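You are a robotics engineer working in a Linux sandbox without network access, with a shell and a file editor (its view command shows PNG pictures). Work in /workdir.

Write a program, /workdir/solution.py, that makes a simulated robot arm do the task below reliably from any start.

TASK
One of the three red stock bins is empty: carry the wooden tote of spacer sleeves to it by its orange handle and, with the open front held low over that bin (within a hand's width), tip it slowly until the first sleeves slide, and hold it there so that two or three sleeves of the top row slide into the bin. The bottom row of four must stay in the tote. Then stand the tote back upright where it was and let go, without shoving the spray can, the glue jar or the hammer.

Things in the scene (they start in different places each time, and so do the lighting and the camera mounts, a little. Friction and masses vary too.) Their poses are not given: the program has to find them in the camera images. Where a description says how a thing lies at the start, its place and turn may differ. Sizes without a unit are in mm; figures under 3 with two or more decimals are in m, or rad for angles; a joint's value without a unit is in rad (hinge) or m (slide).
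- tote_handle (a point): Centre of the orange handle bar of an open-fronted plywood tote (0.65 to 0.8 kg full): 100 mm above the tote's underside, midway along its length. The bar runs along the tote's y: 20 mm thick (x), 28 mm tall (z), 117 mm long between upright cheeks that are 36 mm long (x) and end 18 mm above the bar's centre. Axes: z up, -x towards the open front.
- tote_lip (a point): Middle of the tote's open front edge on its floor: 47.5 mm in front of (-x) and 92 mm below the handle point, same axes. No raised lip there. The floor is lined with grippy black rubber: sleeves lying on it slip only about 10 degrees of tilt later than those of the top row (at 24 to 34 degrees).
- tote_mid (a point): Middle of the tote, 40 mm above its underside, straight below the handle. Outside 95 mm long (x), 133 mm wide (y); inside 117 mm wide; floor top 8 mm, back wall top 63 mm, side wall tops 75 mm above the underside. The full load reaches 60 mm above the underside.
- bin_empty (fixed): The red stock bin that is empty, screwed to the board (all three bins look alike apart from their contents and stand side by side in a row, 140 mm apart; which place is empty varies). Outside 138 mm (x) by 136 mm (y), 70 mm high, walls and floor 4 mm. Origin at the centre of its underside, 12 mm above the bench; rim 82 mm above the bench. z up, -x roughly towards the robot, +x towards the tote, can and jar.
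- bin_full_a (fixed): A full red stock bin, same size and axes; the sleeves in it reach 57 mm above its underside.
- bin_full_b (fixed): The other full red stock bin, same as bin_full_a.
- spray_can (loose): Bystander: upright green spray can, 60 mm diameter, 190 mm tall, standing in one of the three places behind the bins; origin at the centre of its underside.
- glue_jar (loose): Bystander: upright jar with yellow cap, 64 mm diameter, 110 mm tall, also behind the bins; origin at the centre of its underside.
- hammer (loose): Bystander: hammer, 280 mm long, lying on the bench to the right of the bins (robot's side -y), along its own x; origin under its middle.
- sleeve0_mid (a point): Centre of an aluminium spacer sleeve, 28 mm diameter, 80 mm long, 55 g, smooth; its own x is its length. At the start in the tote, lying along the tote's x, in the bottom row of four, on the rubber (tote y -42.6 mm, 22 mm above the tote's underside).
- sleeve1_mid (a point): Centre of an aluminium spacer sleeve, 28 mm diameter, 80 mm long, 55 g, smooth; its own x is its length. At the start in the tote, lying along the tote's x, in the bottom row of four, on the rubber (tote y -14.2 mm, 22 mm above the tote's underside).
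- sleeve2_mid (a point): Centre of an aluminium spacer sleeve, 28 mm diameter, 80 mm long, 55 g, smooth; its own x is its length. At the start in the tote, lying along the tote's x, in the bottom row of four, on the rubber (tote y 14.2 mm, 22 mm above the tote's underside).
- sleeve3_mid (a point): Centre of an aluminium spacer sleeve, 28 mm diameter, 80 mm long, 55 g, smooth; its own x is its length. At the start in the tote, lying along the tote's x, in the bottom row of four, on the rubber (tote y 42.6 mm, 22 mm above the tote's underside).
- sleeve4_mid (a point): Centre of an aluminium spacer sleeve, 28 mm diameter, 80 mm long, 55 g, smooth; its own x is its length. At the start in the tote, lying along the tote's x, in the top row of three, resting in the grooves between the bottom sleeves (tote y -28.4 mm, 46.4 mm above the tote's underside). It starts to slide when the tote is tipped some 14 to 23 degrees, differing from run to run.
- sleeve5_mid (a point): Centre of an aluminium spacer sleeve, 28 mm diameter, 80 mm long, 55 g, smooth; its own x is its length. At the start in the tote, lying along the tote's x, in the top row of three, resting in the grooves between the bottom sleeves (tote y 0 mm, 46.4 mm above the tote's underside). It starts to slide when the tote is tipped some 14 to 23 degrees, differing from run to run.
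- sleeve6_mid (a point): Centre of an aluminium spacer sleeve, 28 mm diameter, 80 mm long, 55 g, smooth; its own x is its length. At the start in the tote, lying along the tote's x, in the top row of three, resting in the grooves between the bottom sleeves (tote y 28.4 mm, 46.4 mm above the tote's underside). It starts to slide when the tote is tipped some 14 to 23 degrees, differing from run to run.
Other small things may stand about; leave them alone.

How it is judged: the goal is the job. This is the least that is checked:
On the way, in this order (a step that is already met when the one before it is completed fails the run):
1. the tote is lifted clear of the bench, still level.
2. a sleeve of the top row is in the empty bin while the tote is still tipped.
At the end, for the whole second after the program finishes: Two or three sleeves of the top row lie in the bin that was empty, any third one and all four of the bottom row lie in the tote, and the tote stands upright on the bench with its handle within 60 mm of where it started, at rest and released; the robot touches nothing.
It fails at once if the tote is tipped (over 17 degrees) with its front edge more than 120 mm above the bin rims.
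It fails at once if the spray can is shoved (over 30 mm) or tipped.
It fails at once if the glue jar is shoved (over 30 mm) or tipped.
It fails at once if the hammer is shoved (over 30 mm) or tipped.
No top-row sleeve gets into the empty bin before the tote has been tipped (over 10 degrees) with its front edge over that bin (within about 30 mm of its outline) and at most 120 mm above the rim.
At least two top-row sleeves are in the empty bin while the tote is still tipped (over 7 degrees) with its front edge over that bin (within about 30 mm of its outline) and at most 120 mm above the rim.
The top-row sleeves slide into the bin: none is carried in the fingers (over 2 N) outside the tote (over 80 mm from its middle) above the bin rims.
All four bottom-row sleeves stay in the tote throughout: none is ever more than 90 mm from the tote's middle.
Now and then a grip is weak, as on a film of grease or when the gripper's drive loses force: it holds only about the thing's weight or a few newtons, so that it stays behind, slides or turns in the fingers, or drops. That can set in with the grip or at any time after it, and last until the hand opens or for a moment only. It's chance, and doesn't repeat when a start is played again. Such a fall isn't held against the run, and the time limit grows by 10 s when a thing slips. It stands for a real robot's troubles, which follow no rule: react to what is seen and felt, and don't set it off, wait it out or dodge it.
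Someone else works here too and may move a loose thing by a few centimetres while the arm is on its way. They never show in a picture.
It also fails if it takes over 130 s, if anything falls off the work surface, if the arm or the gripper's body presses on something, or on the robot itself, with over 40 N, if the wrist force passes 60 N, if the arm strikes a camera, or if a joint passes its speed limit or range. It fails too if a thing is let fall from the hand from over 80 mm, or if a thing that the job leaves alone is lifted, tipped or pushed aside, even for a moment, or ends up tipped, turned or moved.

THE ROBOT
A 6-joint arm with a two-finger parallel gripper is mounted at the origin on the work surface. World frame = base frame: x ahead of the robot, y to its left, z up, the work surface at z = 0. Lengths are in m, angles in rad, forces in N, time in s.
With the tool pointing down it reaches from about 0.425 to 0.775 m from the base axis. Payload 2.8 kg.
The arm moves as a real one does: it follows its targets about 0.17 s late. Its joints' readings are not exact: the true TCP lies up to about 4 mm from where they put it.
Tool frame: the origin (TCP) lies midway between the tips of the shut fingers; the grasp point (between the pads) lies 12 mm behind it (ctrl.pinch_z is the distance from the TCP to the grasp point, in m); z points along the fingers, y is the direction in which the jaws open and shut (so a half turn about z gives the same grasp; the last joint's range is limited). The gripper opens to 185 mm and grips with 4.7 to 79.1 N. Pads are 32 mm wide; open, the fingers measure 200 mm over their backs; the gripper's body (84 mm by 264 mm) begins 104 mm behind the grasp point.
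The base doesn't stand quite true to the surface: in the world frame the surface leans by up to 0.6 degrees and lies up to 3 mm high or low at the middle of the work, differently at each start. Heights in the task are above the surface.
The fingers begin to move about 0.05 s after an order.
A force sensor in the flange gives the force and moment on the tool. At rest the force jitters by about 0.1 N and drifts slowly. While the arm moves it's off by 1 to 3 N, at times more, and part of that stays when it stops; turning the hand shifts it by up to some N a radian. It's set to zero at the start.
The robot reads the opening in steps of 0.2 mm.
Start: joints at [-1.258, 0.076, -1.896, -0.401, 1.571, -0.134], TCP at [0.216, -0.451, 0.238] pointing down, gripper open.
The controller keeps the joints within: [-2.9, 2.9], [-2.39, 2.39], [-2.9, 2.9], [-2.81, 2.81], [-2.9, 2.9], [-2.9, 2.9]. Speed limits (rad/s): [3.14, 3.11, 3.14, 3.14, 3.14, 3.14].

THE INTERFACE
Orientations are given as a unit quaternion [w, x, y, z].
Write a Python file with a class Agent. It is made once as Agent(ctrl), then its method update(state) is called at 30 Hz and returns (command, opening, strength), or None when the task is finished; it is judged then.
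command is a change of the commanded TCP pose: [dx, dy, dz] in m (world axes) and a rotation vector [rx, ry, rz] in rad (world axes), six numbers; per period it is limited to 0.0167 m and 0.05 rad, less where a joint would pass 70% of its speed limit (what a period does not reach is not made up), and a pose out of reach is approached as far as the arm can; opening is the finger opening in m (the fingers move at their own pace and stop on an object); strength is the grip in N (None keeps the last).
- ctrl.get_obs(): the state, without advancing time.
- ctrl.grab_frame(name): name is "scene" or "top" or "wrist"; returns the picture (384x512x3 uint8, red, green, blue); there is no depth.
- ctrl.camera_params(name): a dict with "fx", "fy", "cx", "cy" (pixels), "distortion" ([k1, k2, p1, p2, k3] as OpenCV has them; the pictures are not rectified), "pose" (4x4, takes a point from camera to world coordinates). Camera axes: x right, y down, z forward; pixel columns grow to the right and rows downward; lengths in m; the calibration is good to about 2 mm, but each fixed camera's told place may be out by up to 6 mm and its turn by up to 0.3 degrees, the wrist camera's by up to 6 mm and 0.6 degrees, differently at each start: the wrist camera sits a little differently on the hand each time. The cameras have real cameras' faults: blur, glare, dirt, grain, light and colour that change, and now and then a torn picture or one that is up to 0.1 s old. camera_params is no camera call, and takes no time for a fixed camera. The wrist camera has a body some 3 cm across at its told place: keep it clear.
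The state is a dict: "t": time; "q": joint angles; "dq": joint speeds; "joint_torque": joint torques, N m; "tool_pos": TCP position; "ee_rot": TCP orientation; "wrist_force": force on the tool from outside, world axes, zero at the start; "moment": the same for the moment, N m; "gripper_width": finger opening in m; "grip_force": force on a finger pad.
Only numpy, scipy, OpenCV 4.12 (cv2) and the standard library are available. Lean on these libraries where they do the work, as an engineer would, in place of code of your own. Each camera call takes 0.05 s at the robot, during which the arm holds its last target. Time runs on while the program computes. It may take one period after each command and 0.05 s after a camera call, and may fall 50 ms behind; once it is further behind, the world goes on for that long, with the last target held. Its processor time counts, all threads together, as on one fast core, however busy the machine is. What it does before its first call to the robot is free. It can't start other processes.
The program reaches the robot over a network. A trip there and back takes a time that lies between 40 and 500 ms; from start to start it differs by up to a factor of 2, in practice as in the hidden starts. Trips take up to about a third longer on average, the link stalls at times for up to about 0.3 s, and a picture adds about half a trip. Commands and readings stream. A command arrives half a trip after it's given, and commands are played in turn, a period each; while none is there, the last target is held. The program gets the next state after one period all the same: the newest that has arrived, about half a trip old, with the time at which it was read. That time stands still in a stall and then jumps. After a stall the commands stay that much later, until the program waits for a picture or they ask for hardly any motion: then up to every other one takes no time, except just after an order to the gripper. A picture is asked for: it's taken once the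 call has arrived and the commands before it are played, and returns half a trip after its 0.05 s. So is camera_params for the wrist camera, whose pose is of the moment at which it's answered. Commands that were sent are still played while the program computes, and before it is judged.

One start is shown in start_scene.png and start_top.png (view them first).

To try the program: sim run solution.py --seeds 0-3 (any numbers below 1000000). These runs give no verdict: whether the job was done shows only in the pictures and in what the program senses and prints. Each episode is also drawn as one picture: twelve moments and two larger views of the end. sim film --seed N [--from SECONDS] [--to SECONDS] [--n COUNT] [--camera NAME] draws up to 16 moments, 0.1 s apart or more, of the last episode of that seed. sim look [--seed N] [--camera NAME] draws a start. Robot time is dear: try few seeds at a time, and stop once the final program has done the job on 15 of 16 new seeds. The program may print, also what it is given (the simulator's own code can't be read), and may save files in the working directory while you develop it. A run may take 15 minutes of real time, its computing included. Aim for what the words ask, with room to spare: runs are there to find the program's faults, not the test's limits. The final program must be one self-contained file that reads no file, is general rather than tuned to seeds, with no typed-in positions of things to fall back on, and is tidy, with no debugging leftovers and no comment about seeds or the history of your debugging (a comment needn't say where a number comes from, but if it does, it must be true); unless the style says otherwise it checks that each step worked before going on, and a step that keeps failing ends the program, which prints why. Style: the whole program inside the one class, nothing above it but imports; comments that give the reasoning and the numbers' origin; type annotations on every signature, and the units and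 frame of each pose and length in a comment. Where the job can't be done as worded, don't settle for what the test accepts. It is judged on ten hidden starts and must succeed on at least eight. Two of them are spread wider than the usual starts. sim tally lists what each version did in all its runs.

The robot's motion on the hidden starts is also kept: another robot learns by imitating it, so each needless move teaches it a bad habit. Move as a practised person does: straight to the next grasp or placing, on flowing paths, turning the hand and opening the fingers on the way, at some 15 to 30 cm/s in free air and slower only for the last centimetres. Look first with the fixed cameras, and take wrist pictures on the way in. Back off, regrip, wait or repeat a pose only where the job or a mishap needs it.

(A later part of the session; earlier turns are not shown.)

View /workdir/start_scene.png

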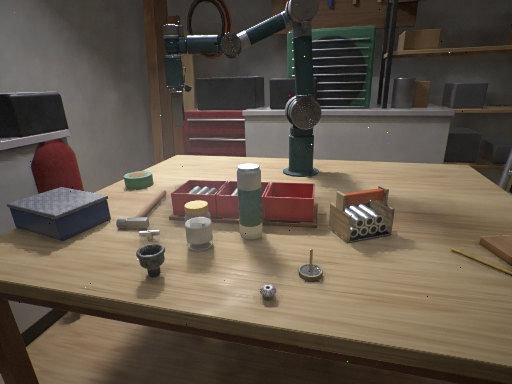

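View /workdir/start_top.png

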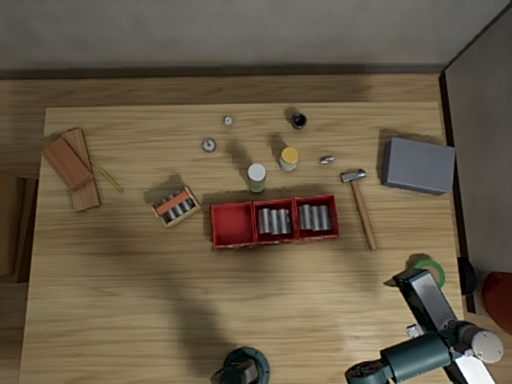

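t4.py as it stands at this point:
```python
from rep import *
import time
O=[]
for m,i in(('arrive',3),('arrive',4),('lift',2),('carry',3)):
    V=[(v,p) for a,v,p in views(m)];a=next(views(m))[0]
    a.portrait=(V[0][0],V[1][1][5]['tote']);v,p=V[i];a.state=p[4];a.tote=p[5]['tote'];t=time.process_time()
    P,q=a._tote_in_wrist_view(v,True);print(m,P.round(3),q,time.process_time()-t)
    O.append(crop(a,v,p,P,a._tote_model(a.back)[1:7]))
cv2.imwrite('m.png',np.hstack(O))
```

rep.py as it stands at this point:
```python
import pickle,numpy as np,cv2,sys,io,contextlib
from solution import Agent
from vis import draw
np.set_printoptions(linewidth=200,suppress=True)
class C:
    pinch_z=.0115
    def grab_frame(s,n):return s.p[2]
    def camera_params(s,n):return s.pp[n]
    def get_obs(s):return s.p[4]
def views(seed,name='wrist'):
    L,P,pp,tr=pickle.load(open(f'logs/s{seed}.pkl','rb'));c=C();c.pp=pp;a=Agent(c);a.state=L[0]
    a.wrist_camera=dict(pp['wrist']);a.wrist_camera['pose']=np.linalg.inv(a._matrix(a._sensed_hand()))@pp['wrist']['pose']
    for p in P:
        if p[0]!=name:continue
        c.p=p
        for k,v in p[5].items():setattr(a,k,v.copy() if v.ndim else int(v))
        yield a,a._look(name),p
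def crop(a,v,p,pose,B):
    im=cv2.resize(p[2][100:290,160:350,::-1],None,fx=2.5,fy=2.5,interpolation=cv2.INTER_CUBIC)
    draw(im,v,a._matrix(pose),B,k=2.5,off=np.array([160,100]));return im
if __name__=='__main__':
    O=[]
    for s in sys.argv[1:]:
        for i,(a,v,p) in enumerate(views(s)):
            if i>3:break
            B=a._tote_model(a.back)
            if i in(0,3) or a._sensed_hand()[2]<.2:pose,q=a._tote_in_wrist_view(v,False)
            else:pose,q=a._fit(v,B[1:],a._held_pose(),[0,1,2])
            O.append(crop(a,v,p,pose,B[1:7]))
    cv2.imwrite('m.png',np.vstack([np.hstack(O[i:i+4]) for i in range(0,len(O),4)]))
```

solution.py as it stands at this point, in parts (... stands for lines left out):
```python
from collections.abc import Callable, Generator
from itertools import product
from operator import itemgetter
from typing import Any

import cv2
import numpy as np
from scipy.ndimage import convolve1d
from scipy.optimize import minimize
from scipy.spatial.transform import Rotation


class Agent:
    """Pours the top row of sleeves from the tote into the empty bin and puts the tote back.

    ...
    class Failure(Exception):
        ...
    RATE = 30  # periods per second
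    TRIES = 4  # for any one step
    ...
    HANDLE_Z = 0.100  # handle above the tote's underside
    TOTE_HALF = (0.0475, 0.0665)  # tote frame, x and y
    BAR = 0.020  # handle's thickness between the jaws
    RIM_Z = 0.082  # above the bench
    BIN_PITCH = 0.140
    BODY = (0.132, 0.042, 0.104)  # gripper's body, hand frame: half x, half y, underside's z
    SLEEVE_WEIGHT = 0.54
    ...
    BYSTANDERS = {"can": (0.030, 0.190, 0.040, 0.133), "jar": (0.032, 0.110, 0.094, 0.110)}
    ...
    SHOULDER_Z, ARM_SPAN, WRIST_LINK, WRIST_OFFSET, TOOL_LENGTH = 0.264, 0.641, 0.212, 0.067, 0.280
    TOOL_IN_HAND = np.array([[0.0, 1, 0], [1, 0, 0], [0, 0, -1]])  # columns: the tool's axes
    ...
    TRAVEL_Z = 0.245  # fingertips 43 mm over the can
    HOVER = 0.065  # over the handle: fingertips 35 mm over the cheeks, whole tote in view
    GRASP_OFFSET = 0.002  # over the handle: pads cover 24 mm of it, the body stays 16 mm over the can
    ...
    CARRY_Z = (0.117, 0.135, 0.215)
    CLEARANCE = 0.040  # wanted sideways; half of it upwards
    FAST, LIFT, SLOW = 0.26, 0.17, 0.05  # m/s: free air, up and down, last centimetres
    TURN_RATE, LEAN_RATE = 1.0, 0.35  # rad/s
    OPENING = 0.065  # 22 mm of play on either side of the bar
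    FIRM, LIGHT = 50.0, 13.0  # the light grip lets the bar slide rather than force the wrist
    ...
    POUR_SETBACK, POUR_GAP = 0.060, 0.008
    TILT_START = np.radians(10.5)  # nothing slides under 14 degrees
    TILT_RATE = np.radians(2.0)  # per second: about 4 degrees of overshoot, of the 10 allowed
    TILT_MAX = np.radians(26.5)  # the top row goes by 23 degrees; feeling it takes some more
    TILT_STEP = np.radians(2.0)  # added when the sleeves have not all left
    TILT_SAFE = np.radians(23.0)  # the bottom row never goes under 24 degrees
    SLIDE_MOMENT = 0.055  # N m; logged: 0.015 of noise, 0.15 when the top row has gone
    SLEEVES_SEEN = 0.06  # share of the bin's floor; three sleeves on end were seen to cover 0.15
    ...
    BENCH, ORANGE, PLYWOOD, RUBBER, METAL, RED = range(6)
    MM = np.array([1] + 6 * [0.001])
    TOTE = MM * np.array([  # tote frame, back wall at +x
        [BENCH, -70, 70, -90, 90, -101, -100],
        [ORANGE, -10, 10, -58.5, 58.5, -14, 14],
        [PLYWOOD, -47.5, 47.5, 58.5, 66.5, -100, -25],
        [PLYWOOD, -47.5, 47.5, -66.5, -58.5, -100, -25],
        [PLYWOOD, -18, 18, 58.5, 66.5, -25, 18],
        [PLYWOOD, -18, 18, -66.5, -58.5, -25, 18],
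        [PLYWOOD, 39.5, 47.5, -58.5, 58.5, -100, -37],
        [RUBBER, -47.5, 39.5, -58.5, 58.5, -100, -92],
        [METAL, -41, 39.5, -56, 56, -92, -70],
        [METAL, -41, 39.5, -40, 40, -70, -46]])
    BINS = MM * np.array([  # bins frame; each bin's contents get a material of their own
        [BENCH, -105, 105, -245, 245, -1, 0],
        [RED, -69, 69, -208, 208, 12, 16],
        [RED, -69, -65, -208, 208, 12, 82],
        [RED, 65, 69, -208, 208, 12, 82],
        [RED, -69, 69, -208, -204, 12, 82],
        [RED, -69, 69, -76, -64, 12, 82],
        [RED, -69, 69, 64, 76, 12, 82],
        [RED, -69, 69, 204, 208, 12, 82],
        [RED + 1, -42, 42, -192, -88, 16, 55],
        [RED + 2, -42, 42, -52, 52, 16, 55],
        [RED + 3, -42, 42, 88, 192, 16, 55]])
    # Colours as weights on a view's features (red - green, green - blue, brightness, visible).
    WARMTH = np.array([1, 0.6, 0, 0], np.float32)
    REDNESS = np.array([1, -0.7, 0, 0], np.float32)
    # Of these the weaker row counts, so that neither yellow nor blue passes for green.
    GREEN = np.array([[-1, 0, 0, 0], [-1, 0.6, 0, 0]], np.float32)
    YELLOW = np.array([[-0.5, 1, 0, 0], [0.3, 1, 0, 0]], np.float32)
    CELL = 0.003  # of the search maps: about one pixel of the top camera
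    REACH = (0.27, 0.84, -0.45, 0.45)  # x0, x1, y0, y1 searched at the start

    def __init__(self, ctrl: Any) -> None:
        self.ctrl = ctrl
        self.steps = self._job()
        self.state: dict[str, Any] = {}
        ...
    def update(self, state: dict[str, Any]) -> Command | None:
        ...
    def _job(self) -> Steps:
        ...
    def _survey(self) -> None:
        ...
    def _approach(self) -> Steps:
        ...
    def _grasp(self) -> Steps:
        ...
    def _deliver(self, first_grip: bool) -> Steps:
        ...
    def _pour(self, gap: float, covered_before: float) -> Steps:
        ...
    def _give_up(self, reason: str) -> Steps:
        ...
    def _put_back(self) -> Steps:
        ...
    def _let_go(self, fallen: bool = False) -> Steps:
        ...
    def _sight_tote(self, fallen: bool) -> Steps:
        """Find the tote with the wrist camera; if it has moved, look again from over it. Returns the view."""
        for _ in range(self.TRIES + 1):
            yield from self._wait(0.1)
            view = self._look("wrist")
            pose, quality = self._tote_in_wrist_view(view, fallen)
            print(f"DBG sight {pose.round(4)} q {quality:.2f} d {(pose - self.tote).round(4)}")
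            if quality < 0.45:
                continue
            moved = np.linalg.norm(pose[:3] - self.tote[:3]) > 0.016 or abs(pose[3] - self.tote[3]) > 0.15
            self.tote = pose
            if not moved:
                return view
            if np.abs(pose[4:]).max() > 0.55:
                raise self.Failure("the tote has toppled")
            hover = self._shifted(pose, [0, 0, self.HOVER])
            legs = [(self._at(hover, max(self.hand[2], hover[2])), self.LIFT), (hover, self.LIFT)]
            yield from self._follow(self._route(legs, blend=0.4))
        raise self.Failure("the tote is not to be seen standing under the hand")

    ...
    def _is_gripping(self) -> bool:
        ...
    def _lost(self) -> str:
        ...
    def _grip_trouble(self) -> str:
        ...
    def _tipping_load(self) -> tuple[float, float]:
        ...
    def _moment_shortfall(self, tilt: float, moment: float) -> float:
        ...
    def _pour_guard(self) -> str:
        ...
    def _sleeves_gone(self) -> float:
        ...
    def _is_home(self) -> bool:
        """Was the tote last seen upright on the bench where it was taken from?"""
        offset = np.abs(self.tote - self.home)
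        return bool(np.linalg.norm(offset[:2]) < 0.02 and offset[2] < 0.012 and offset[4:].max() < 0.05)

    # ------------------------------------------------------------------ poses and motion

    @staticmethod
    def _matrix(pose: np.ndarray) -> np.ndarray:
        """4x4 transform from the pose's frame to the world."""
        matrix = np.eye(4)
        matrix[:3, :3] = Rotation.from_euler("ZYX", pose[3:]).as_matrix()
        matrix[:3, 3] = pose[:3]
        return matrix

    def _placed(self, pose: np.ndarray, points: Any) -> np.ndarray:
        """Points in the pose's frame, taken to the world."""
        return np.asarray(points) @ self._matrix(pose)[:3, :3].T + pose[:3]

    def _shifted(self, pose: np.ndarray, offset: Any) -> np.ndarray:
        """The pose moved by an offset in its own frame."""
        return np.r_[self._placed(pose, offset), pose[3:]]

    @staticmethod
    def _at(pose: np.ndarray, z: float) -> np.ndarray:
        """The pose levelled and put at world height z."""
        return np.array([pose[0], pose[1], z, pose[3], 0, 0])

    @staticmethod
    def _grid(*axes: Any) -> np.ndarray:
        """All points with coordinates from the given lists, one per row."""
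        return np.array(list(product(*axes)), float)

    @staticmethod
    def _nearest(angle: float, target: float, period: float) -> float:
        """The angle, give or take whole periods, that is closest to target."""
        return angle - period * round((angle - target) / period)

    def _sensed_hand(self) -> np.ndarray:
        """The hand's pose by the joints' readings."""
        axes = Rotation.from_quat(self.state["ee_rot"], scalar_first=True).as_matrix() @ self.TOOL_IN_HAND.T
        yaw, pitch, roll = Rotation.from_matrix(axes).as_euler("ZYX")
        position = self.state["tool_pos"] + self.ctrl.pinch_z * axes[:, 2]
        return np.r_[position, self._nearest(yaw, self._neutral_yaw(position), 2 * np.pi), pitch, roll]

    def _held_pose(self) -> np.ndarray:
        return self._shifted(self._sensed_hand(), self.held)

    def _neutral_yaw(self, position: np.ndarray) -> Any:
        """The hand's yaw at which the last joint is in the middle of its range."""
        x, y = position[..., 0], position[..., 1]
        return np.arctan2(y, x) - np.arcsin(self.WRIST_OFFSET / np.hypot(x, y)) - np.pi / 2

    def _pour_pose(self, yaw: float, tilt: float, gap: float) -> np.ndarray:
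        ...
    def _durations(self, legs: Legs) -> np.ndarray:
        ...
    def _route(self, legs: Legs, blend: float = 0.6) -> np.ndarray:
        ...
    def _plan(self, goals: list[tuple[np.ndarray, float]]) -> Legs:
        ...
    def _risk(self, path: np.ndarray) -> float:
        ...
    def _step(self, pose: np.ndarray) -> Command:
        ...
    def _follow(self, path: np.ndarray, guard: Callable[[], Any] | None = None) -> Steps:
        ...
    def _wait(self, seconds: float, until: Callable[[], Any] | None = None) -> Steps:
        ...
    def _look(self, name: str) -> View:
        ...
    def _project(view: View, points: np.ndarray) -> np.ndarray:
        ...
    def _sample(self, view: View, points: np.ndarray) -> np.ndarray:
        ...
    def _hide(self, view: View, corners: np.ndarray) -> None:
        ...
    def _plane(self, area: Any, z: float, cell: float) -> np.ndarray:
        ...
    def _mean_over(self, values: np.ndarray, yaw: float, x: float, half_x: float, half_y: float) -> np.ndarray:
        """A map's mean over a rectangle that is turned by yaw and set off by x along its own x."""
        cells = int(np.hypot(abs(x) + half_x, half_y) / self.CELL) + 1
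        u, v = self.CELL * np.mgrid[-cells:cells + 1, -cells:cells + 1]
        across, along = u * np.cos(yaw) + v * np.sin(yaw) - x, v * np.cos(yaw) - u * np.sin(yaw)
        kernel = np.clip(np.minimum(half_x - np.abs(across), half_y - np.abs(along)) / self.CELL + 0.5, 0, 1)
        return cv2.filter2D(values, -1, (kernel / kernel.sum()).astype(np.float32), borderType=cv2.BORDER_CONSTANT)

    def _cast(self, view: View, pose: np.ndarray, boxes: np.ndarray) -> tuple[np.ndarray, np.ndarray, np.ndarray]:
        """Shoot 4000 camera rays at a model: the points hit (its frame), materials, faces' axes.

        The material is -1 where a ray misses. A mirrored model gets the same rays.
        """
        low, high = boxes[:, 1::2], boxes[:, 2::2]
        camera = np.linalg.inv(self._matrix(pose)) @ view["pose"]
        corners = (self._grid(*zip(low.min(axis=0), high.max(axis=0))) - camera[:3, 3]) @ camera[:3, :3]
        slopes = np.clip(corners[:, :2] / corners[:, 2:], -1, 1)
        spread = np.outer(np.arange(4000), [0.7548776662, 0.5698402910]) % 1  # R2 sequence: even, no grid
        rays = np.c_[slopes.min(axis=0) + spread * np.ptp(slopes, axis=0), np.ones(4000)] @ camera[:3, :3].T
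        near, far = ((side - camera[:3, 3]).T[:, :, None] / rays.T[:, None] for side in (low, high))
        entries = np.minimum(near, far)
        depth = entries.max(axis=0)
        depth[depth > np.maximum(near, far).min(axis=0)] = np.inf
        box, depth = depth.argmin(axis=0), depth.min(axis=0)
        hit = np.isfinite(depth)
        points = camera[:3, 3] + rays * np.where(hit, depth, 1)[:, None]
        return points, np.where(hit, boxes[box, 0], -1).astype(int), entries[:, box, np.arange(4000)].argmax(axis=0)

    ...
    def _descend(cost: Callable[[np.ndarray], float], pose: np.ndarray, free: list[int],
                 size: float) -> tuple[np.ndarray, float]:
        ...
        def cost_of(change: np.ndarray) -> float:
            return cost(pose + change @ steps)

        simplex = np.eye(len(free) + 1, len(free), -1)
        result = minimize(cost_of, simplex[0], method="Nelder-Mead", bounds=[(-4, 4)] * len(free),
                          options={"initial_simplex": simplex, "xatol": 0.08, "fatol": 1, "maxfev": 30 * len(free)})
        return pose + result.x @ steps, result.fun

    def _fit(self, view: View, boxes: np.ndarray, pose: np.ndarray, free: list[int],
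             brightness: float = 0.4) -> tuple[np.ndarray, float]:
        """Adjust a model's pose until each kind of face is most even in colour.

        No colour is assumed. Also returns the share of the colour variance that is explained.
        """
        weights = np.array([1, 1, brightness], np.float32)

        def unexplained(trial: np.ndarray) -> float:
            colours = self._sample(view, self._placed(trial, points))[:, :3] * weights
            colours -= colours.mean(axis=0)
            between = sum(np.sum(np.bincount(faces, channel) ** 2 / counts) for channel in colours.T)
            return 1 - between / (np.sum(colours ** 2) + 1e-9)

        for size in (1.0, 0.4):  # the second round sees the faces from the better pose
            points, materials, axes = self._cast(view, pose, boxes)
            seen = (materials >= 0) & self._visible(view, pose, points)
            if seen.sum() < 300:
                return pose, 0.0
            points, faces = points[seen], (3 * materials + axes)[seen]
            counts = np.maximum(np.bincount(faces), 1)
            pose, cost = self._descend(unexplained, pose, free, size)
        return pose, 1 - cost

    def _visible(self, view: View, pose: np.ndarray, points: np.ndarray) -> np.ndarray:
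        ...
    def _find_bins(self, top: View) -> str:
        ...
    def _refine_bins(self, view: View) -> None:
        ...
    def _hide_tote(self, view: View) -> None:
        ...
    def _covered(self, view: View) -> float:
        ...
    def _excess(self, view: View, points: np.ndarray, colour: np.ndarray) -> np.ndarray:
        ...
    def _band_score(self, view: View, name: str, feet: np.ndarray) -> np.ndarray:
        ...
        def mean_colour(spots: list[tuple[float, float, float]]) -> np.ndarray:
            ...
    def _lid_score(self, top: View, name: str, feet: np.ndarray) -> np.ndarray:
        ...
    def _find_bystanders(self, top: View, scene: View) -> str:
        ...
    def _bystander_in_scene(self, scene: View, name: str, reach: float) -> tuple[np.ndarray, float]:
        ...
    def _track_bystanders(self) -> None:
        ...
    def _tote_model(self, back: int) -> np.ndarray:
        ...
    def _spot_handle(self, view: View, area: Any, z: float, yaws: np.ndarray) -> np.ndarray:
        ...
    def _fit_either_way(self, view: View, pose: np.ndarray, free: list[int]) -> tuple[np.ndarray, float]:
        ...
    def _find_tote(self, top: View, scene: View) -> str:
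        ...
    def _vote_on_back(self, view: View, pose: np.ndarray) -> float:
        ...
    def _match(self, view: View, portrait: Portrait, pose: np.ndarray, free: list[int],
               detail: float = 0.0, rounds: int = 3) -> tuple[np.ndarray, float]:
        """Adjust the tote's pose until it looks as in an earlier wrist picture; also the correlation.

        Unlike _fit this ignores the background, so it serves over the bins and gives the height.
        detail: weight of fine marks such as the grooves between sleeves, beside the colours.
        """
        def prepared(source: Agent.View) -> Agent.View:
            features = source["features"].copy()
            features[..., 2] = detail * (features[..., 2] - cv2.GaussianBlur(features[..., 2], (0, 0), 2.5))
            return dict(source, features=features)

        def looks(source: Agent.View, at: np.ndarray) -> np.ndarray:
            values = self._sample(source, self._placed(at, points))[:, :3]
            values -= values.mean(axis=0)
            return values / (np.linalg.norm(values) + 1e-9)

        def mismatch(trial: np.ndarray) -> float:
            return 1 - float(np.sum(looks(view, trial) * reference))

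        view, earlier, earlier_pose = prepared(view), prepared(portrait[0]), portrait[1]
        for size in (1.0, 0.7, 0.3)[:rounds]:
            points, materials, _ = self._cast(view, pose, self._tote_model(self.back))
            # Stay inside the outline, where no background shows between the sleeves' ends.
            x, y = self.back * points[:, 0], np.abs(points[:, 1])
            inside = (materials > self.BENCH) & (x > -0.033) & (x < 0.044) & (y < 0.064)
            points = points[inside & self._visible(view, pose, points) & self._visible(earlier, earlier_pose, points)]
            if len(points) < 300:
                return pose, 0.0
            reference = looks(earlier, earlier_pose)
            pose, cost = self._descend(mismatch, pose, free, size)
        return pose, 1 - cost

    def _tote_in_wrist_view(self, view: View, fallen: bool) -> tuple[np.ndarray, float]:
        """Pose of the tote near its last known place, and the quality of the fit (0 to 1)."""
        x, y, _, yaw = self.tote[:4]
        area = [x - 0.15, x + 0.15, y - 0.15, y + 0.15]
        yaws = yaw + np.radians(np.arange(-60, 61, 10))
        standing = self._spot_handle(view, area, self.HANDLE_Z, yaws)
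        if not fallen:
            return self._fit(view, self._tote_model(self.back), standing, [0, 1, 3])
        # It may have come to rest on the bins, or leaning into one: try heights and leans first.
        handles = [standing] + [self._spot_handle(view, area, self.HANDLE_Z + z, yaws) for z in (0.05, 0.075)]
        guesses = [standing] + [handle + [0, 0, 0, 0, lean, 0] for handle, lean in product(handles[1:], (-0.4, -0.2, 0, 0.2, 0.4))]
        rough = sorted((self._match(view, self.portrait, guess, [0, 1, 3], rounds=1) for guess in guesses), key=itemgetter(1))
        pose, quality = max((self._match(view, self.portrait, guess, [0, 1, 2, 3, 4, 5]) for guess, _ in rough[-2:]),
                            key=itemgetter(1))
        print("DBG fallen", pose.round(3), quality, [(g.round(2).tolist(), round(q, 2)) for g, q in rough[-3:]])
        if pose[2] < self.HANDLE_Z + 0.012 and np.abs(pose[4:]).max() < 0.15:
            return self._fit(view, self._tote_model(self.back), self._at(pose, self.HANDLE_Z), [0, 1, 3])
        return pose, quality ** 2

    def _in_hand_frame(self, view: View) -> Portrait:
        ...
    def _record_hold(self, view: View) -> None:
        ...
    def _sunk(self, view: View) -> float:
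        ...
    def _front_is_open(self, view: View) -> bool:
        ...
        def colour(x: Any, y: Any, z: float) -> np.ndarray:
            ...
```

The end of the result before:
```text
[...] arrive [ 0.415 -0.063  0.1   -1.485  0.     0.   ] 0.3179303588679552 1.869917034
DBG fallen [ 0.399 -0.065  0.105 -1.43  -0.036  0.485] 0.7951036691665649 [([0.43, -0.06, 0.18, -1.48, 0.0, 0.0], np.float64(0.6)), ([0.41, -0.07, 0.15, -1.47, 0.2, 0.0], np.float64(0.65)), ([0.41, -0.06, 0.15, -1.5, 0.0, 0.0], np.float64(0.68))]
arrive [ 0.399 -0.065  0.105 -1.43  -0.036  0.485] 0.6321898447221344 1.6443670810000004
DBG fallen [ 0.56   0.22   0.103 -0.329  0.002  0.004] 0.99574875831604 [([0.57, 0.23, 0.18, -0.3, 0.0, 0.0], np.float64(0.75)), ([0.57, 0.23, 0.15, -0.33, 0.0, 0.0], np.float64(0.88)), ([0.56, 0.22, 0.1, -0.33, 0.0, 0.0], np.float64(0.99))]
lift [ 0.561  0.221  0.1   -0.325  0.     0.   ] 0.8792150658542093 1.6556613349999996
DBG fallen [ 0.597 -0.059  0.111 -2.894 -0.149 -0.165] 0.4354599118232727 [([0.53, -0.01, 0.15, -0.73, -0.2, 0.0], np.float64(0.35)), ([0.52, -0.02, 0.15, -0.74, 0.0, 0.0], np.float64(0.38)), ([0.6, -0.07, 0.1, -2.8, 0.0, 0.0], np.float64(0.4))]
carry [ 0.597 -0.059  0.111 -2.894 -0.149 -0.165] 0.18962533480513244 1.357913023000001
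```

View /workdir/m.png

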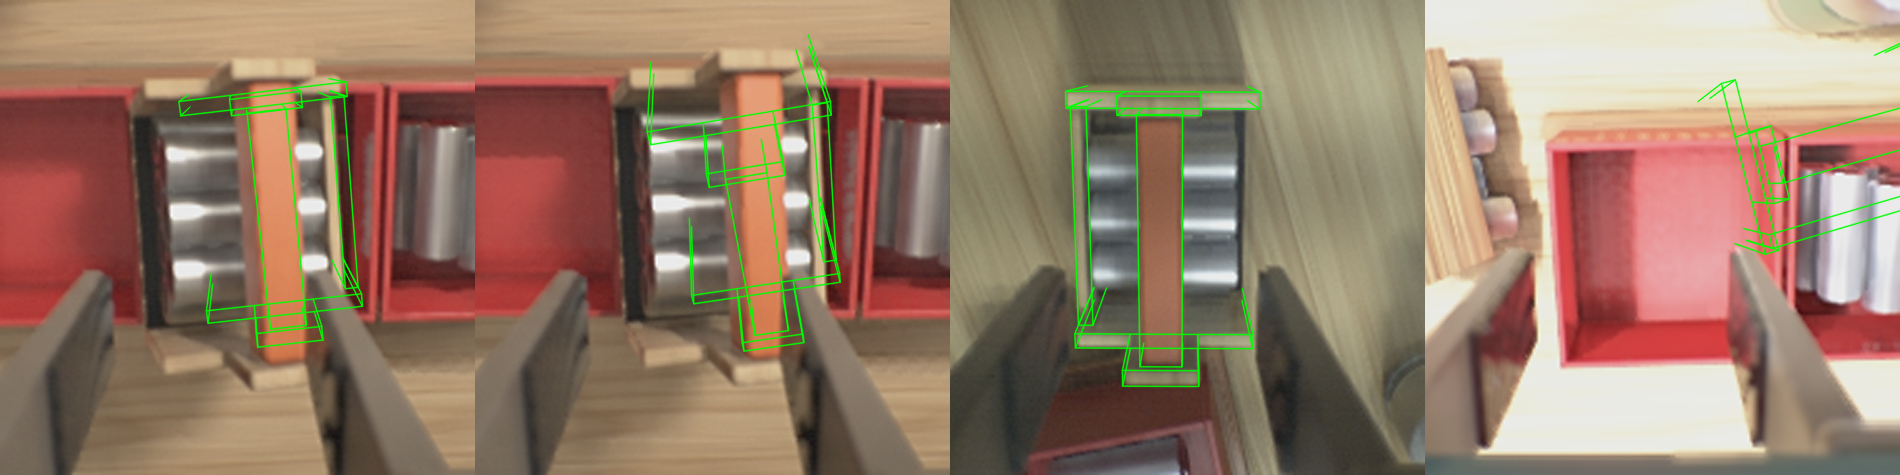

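```bash
cd /workdir; python3 - <<'E'
exec(open('ed.py').read())
cut("    def _cast(","    @staticmethod\n    def _descend",'''    @staticmethod
    def _trace(origin: np.ndarray, rays: np.ndarray, boxes: np.ndarray) -> tuple[np.ndarray, np.ndarray, np.ndarray]:
        """Where rays (model frame) first meet a model: multiple of the ray (inf: nowhere), box, face's axis."""
        near, far = ((side - origin).T[:, :, None] / rays.T[:, None] for side in (boxes[:, 1::2], boxes[:, 2::2]))
        entries = np.minimum(near, far)
        depth = entries.max(axis=0)
        depth[depth > np.maximum(near, far).min(axis=0)] = np.inf
        box = depth.argmin(axis=0)
        return depth.min(axis=0), box, entries[:, box, np.arange(len(rays))].argmax(axis=0)

    def _cast(self, view: View, pose: np.ndarray, boxes: np.ndarray) -> tuple[np.ndarray, np.ndarray, np.ndarray]:
        """Shoot 4000 camera rays at a model: the points hit (its frame), materials, faces' axes.

        The material is -1 where a ray misses. A mirrored model gets the same rays.
        """
        camera = np.linalg.inv(self._matrix(pose)) @ view["pose"]
        corners = self._grid(*zip(boxes[:, 1::2].min(axis=0), boxes[:, 2::2].max(axis=0)))
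        corners = (corners - camera[:3, 3]) @ camera[:3, :3]
        slopes = np.clip(corners[:, :2] / corners[:, 2:], -1, 1)
        spread = np.outer(np.arange(4000), [0.7548776662, 0.5698402910]) % 1  # R2 sequence: even, no grid
        rays = np.c_[slopes.min(axis=0) + spread * np.ptp(slopes, axis=0), np.ones(4000)] @ camera[:3, :3].T
        depth, box, axes = self._trace(camera[:3, 3], rays, boxes)
        hit = np.isfinite(depth)
        return camera[:3, 3] + rays * np.where(hit, depth, 1)[:, None], np.where(hit, boxes[box, 0], -1).astype(int), axes

''')
rep('''        for size in (1.0, 0.7, 0.3)[:rounds]:
            points, materials, _ = self._cast(view, pose, self._tote_model(self.back))
''','''        model = self._tote_model(self.back)
        eye = (np.linalg.inv(self._matrix(earlier_pose)) @ earlier["pose"])[:3, 3]  # tote frame
        for size in (1.0, 0.7, 0.3)[:rounds]:
            points, materials, _ = self._cast(view, pose, model)
''')
rep('''            if len(points) < 300:
                return pose, 0.0
            reference''','''            points = points[self._trace(eye, points - eye, model)[0] > 0.995]  # not hidden by the tote then
            if len(points) < 300:
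                return pose, 0.0
            reference''')
save()
E
OMP_NUM_THREADS=1 python3 t4.py
```

View /workdir/m.png

```text
DBG fallen [ 0.429 -0.058  0.153 -1.531  0.103 -0.227] 0.9084272980690002 [([0.43, -0.06, 0.15, -1.51, 0.4, 0.0], np.float64(0.86)), ([0.43, -0.06, 0.15, -1.52, 0.2, 0.0], np.float64(0.87)), ([0.43, -0.06, 0.18, -1.54, 0.2, 0.0], np.float64(0.89))]
arrive [ 0.429 -0.058  0.153 -1.531  0.103 -0.227] 0.8252401558769442 2.1134082920000004
DBG fallen [ 0.413 -0.062  0.152 -1.475  0.102  0.157] 0.8735054731369019 [([0.42, -0.06, 0.15, -1.56, 0.4, 0.0], np.float64(0.89)), ([0.41, -0.06, 0.15, -1.54, 0.2, 0.0], np.float64(0.9)), ([0.43, -0.06, 0.18, -1.54, 0.2, 0.0], np.float64(0.91))]
arrive [ 0.413 -0.062  0.152 -1.475  0.102  0.157] 0.7630118116001228 1.497606234
DBG fallen [ 0.56   0.22   0.103 -0.328  0.004  0.006] 0.9958617687225342 [([0.57, 0.22, 0.15, -0.33, -0.2, 0.0], np.float64(0.84)), ([0.57, 0.23, 0.15, -0.33, 0.0, 0.0], np.float64(0.88)), ([0.56, 0.22, 0.1, -0.33, 0.0, 0.0], np.float64(1.0))]
lift [ 0.561  0.221  0.1   -0.325  0.     0.   ] 0.879660289886377 1.6817600849999996
DBG fallen [ 0.527 -0.022  0.125 -0.52  -0.782 -0.123] 0.4855152368545532 [([0.57, -0.07, 0.18, -1.43, 0.2, 0.0], np.float64(0.42)), ([0.53, -0.01, 0.15, -0.73, -0.2, 0.0], np.float64(0.46)), ([0.53, -0.01, 0.15, -0.73, -0.4, 0.0], np.float64(0.5))]
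carry [ 0.527 -0.022  0.125 -0.52  -0.782 -0.123] 0.23572504521793292 1.6276599780000005
```

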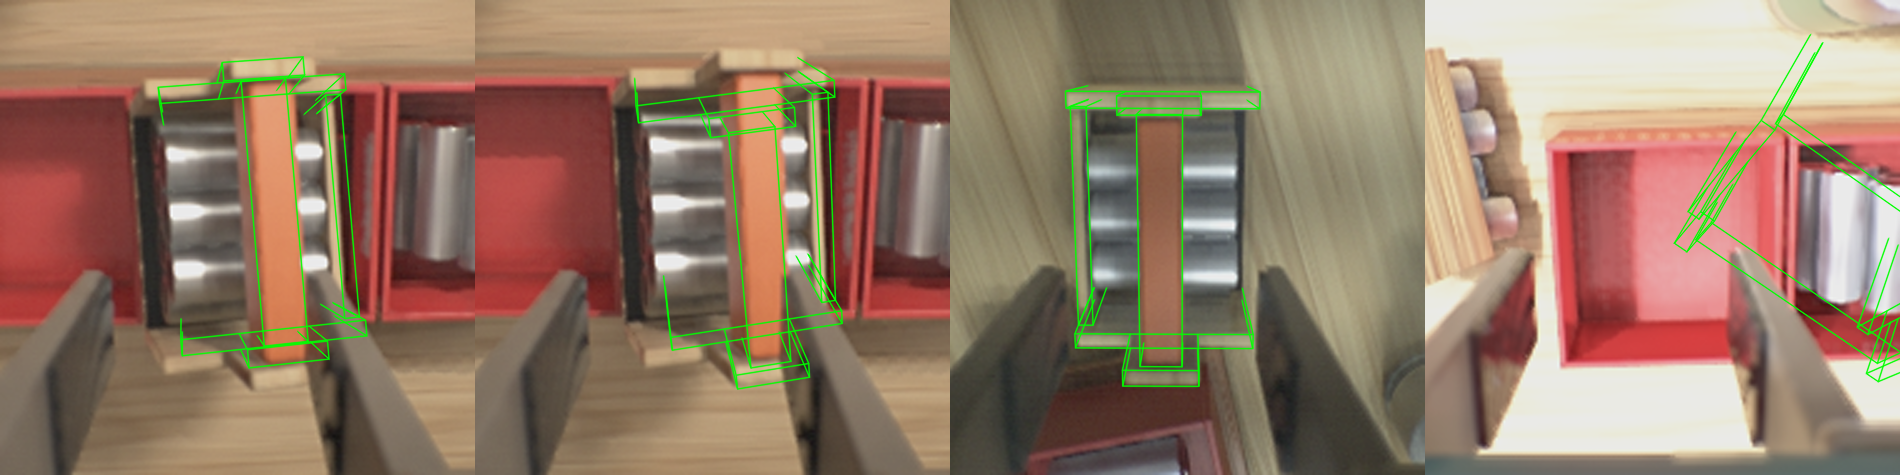

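```bash
cd /workdir; python3 - <<'E'
exec(open('ed.py').read())
cut("        def looks(source","        view, earlier, earlier_pose",'''        def looks(source: Agent.View, at: np.ndarray) -> np.ndarray:
            values = self._sample(source, self._placed(at, points))[:, :3].astype(float)
            values -= values.mean(axis=0)
            return values.ravel() / (values.std() + 1e-9)

        def mismatch(change: np.ndarray) -> np.ndarray:
            return looks(view, pose + change @ steps) - reference

        def slopes(change: np.ndarray) -> np.ndarray:
            """Differences over about a pixel: OpenCV interpolates in steps of 1/32."""
            nudges = 0.2 * np.eye(len(free))
            return np.transpose([mismatch(change + nudge) - mismatch(change - nudge) for nudge in nudges]) / 0.4

        steps = self.POSE_STEPS[free]
''')
rep("for size in (1.0, 0.7, 0.3)[:rounds]:","for _ in range(rounds):")
rep('''            pose, cost = self._descend(mismatch, pose, free, size)
        return pose, 1 - cost
''','''            result = least_squares(mismatch, np.zeros(len(free)), slopes, bounds=(-5, 5), loss="cauchy", f_scale=0.5,
                                   ftol=1e-3, max_nfev=10)
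            pose = pose + result.x @ steps
        return pose, 1 - float(np.mean(result.fun ** 2)) / 2
''')
rep("rounds: int = 3","rounds: int = 2")
rep("[0, 1, 2, 3, 4, 5]) for guess","[0, 1, 2, 3, 4, 5], rounds=3) for guess")
rep("import minimize","import least_squares, minimize")
cut("    @staticmethod\n    def _descend","    def _fit(self","")
rep('''        def unexplained(trial: np.ndarray) -> float:
            colours = self._sample(view, self._placed(trial, points))''','''        steps = self.POSE_STEPS[free]
        simplex = np.eye(len(free) + 1, len(free), -1)

        def unexplained(change: np.ndarray) -> float:
            colours = self._sample(view, self._placed(pose + change @ steps, points))''')
rep("np.float32)\n\n        steps = self.POSE_STEPS","np.float32)\n        steps = self.POSE_STEPS")
rep('''            pose, cost = self._descend(unexplained, pose, free, size)
        return pose, 1 - cost
''','''            result = minimize(unexplained, simplex[0], method="Nelder-Mead", bounds=[(-4, 4)] * len(free),
                              options={"initial_simplex": size * simplex, "xatol": 0.06, "fatol": 1, "maxfev": 90})
            pose = pose + result.x @ steps
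        return pose, 1 - result.fun
''')
rep("    CELL = 0.003","    POSE_STEPS = np.diag([0.004, 0.004, 0.006, 0.04, 0.08, 0.08])  # each shifts a picture a little\n    CELL = 0.003")
cut("            moved = np.linalg.norm(pose[:3] - self.tote[:3])","            legs = [(self._at(hover, max",'''            self.tote, hover = pose, self._shifted(pose, [0, 0, self.HOVER])
            # The top camera's place for it was seen to be up to 11 mm and 0.06 rad out.
            if np.linalg.norm(hover[:3] - self.hand[:3]) < 0.016 and np.abs(hover - self.hand)[3:].max() < 0.12:
                return view
            if np.abs(pose[4:]).max() > 0.55:
                raise self.Failure("the tote has toppled")
''')
rep("legs = [(self._at(hover, max(self.hand[2], hover[2])), self.LIFT), (hover, self.LIFT)]","legs = [(np.r_[hover[:2], max(self.hand[2], hover[2]), hover[3:]], self.LIFT), (hover, self.LIFT)]")
save()
E
OMP_NUM_THREADS=1 python3 t4.py; cat > t6.py <<'E'
from rep import *
import time
for s in [0,6,7,8,9,*range(10,18),'behind','weakpour','radial']:
    V=[(v,p) for a,v,p in views(s)];a=next(views(s))[0];a.back=int(V[1][1][5]['back'])
    a.portrait=(V[0][0],V[1][1][5]['tote']);a.held=np.array([0,0,-.002]);t=time.process_time();print(s,end=' ')
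    a._record_hold(V[1][0]);a._sunk(V[2][0])
E
OMP_NUM_THREADS=1 python3 t6.py | paste - -
```

View /workdir/m.png

```text
DBG fallen [ 0.414 -0.058  0.155 -1.492  0.147  0.089] 0.9010155793855021 [([0.43, -0.06, 0.18, -1.46, 0.4, 0.0], 0.84), ([0.42, -0.06, 0.15, -1.5, 0.2, 0.0], 0.87), ([0.42, -0.06, 0.18, -1.52, 0.2, 0.0], 0.88)]
arrive [ 0.414 -0.058  0.155 -1.492  0.147  0.089] 0.8118290742953921 2.0418212199999997
DBG fallen [ 0.409 -0.063  0.14  -1.509  0.117  0.12 ] 0.8911907259628593 [([0.42, -0.06, 0.15, -1.56, 0.4, 0.0], 0.89), ([0.41, -0.06, 0.15, -1.54, 0.2, 0.0], 0.9), ([0.42, -0.06, 0.18, -1.54, 0.2, 0.0], 0.91)]
arrive [ 0.409 -0.063  0.14  -1.509  0.117  0.12 ] 0.7942209100422082 1.2918663549999998
DBG fallen [ 0.56   0.22   0.103 -0.329  0.004  0.005] 0.9958453869403433 [([0.57, 0.23, 0.15, -0.33, -0.2, 0.0], 0.81), ([0.57, 0.23, 0.15, -0.32, 0.0, 0.0], 0.86), ([0.56, 0.22, 0.1, -0.33, 0.0, 0.0], 1.0)]
lift [ 0.561  0.221  0.1   -0.324  0.     0.   ] 0.8808103270634627 1.635913596
DBG fallen [ 0.571 -0.072  0.181 -1.455 -0.01  -0.031] 0.369733743139548 [([0.56, -0.08, 0.18, -1.6, 0.2, 0.0], 0.38), ([0.57, -0.08, 0.18, -1.48, 0.0, 0.0], 0.39), ([0.53, -0.02, 0.15, -0.75, -0.4, 0.0], 0.45)]
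carry [ 0.571 -0.072  0.181 -1.455 -0.01  -0.031] 0.13670304081598125 1.1837284929999994
0 DBG record [ 0.0026  0.0007 -0.002   0.      0.      0.    ] q 0.94	DBG hold [0.     0.     0.0012 0.     0.     0.0105] q 0.87
6 DBG record [ 0.0025  0.0016 -0.002   0.      0.      0.    ] q 0.92	DBG hold [ 0.      0.      0.0009  0.      0.     -0.0074] q 0.94
7 DBG record [-0.0005  0.0011 -0.002   0.      0.      0.    ] q 0.97	DBG hold [ 0.      0.     -0.0004  0.      0.      0.0124] q 0.92
8 DBG record [-0.0001  0.0005 -0.002   0.      0.      0.    ] q 0.98	DBG hold [ 0.      0.     -0.0007  0.      0.      0.0127] q 0.99
9 DBG record [ 0.0034  0.0001 -0.002   0.      0.      0.    ] q 0.91	DBG hold [ 0.      0.     -0.0004  0.      0.     -0.0012] q 0.96
10 DBG record [-0.0025  0.0002 -0.002   0.      0.      0.    ] q 0.99	DBG hold [0.     0.     0.0009 0.     0.     0.0021] q 0.96
11 DBG record [ 0.0039 -0.     -0.002   0.      0.      0.    ] q 0.95	DBG hold [0.     0.     0.0007 0.     0.     0.0113] q 0.96
12 DBG record [ 0.0006  0.0007 -0.002   0.      0.      0.    ] q 0.99	DBG hold [ 0.      0.      0.0005  0.      0.     -0.0115] q 0.95
13 DBG record [ 0.0045  0.0003 -0.002   0.      0.      0.    ] q 0.97	DBG hold [ 0.      0.     -0.0005  0.      0.     -0.0069] q 0.95
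14 DBG record [ 0.0023 -0.0001 -0.002   0.      0.      0.    ] q 0.96	DBG hold [0.     0.     0.0002 0.     0.     0.0017] q 0.98
15 DBG record [-0.0044  0.0009 -0.002   0.      0.      0.    ] q 0.97	DBG hold [ 0.      0.     -0.0005  0.      0.      0.001 ] q 0.97
16 DBG record [ 0.0002 -0.0007 -0.002   0.      0.      0.    ] q 0.96	DBG hold [ 0.      0.     -0.0009  0.      0.      0.002 ] q 0.96
17 DBG record [ 0.0006 -0.0003 -0.002   0.      0.      0.    ] q 0.98	DBG hold [ 0.      0.     -0.0007  0.      0.      0.0055] q 0.99
behind DBG record [ 0.0011 -0.0007 -0.002   0.      0.      0.    ] q 0.97	DBG hold [ 0.      0.     -0.0175  0.      0.      0.0173] q 0.93
weakpour DBG record [-0.0012 -0.0004 -0.002   0.      0.      0.    ] q 0.90	DBG hold [ 0.      0.     -0.0008  0.      0.      0.    ] q 0.81
radial DBG record [ 0.0049 -0.0012 -0.002   0.      0.      0.    ] q 0.98	DBG hold [ 0.      0.      0.0024  0.      0.     -0.0104] q 0.92
```

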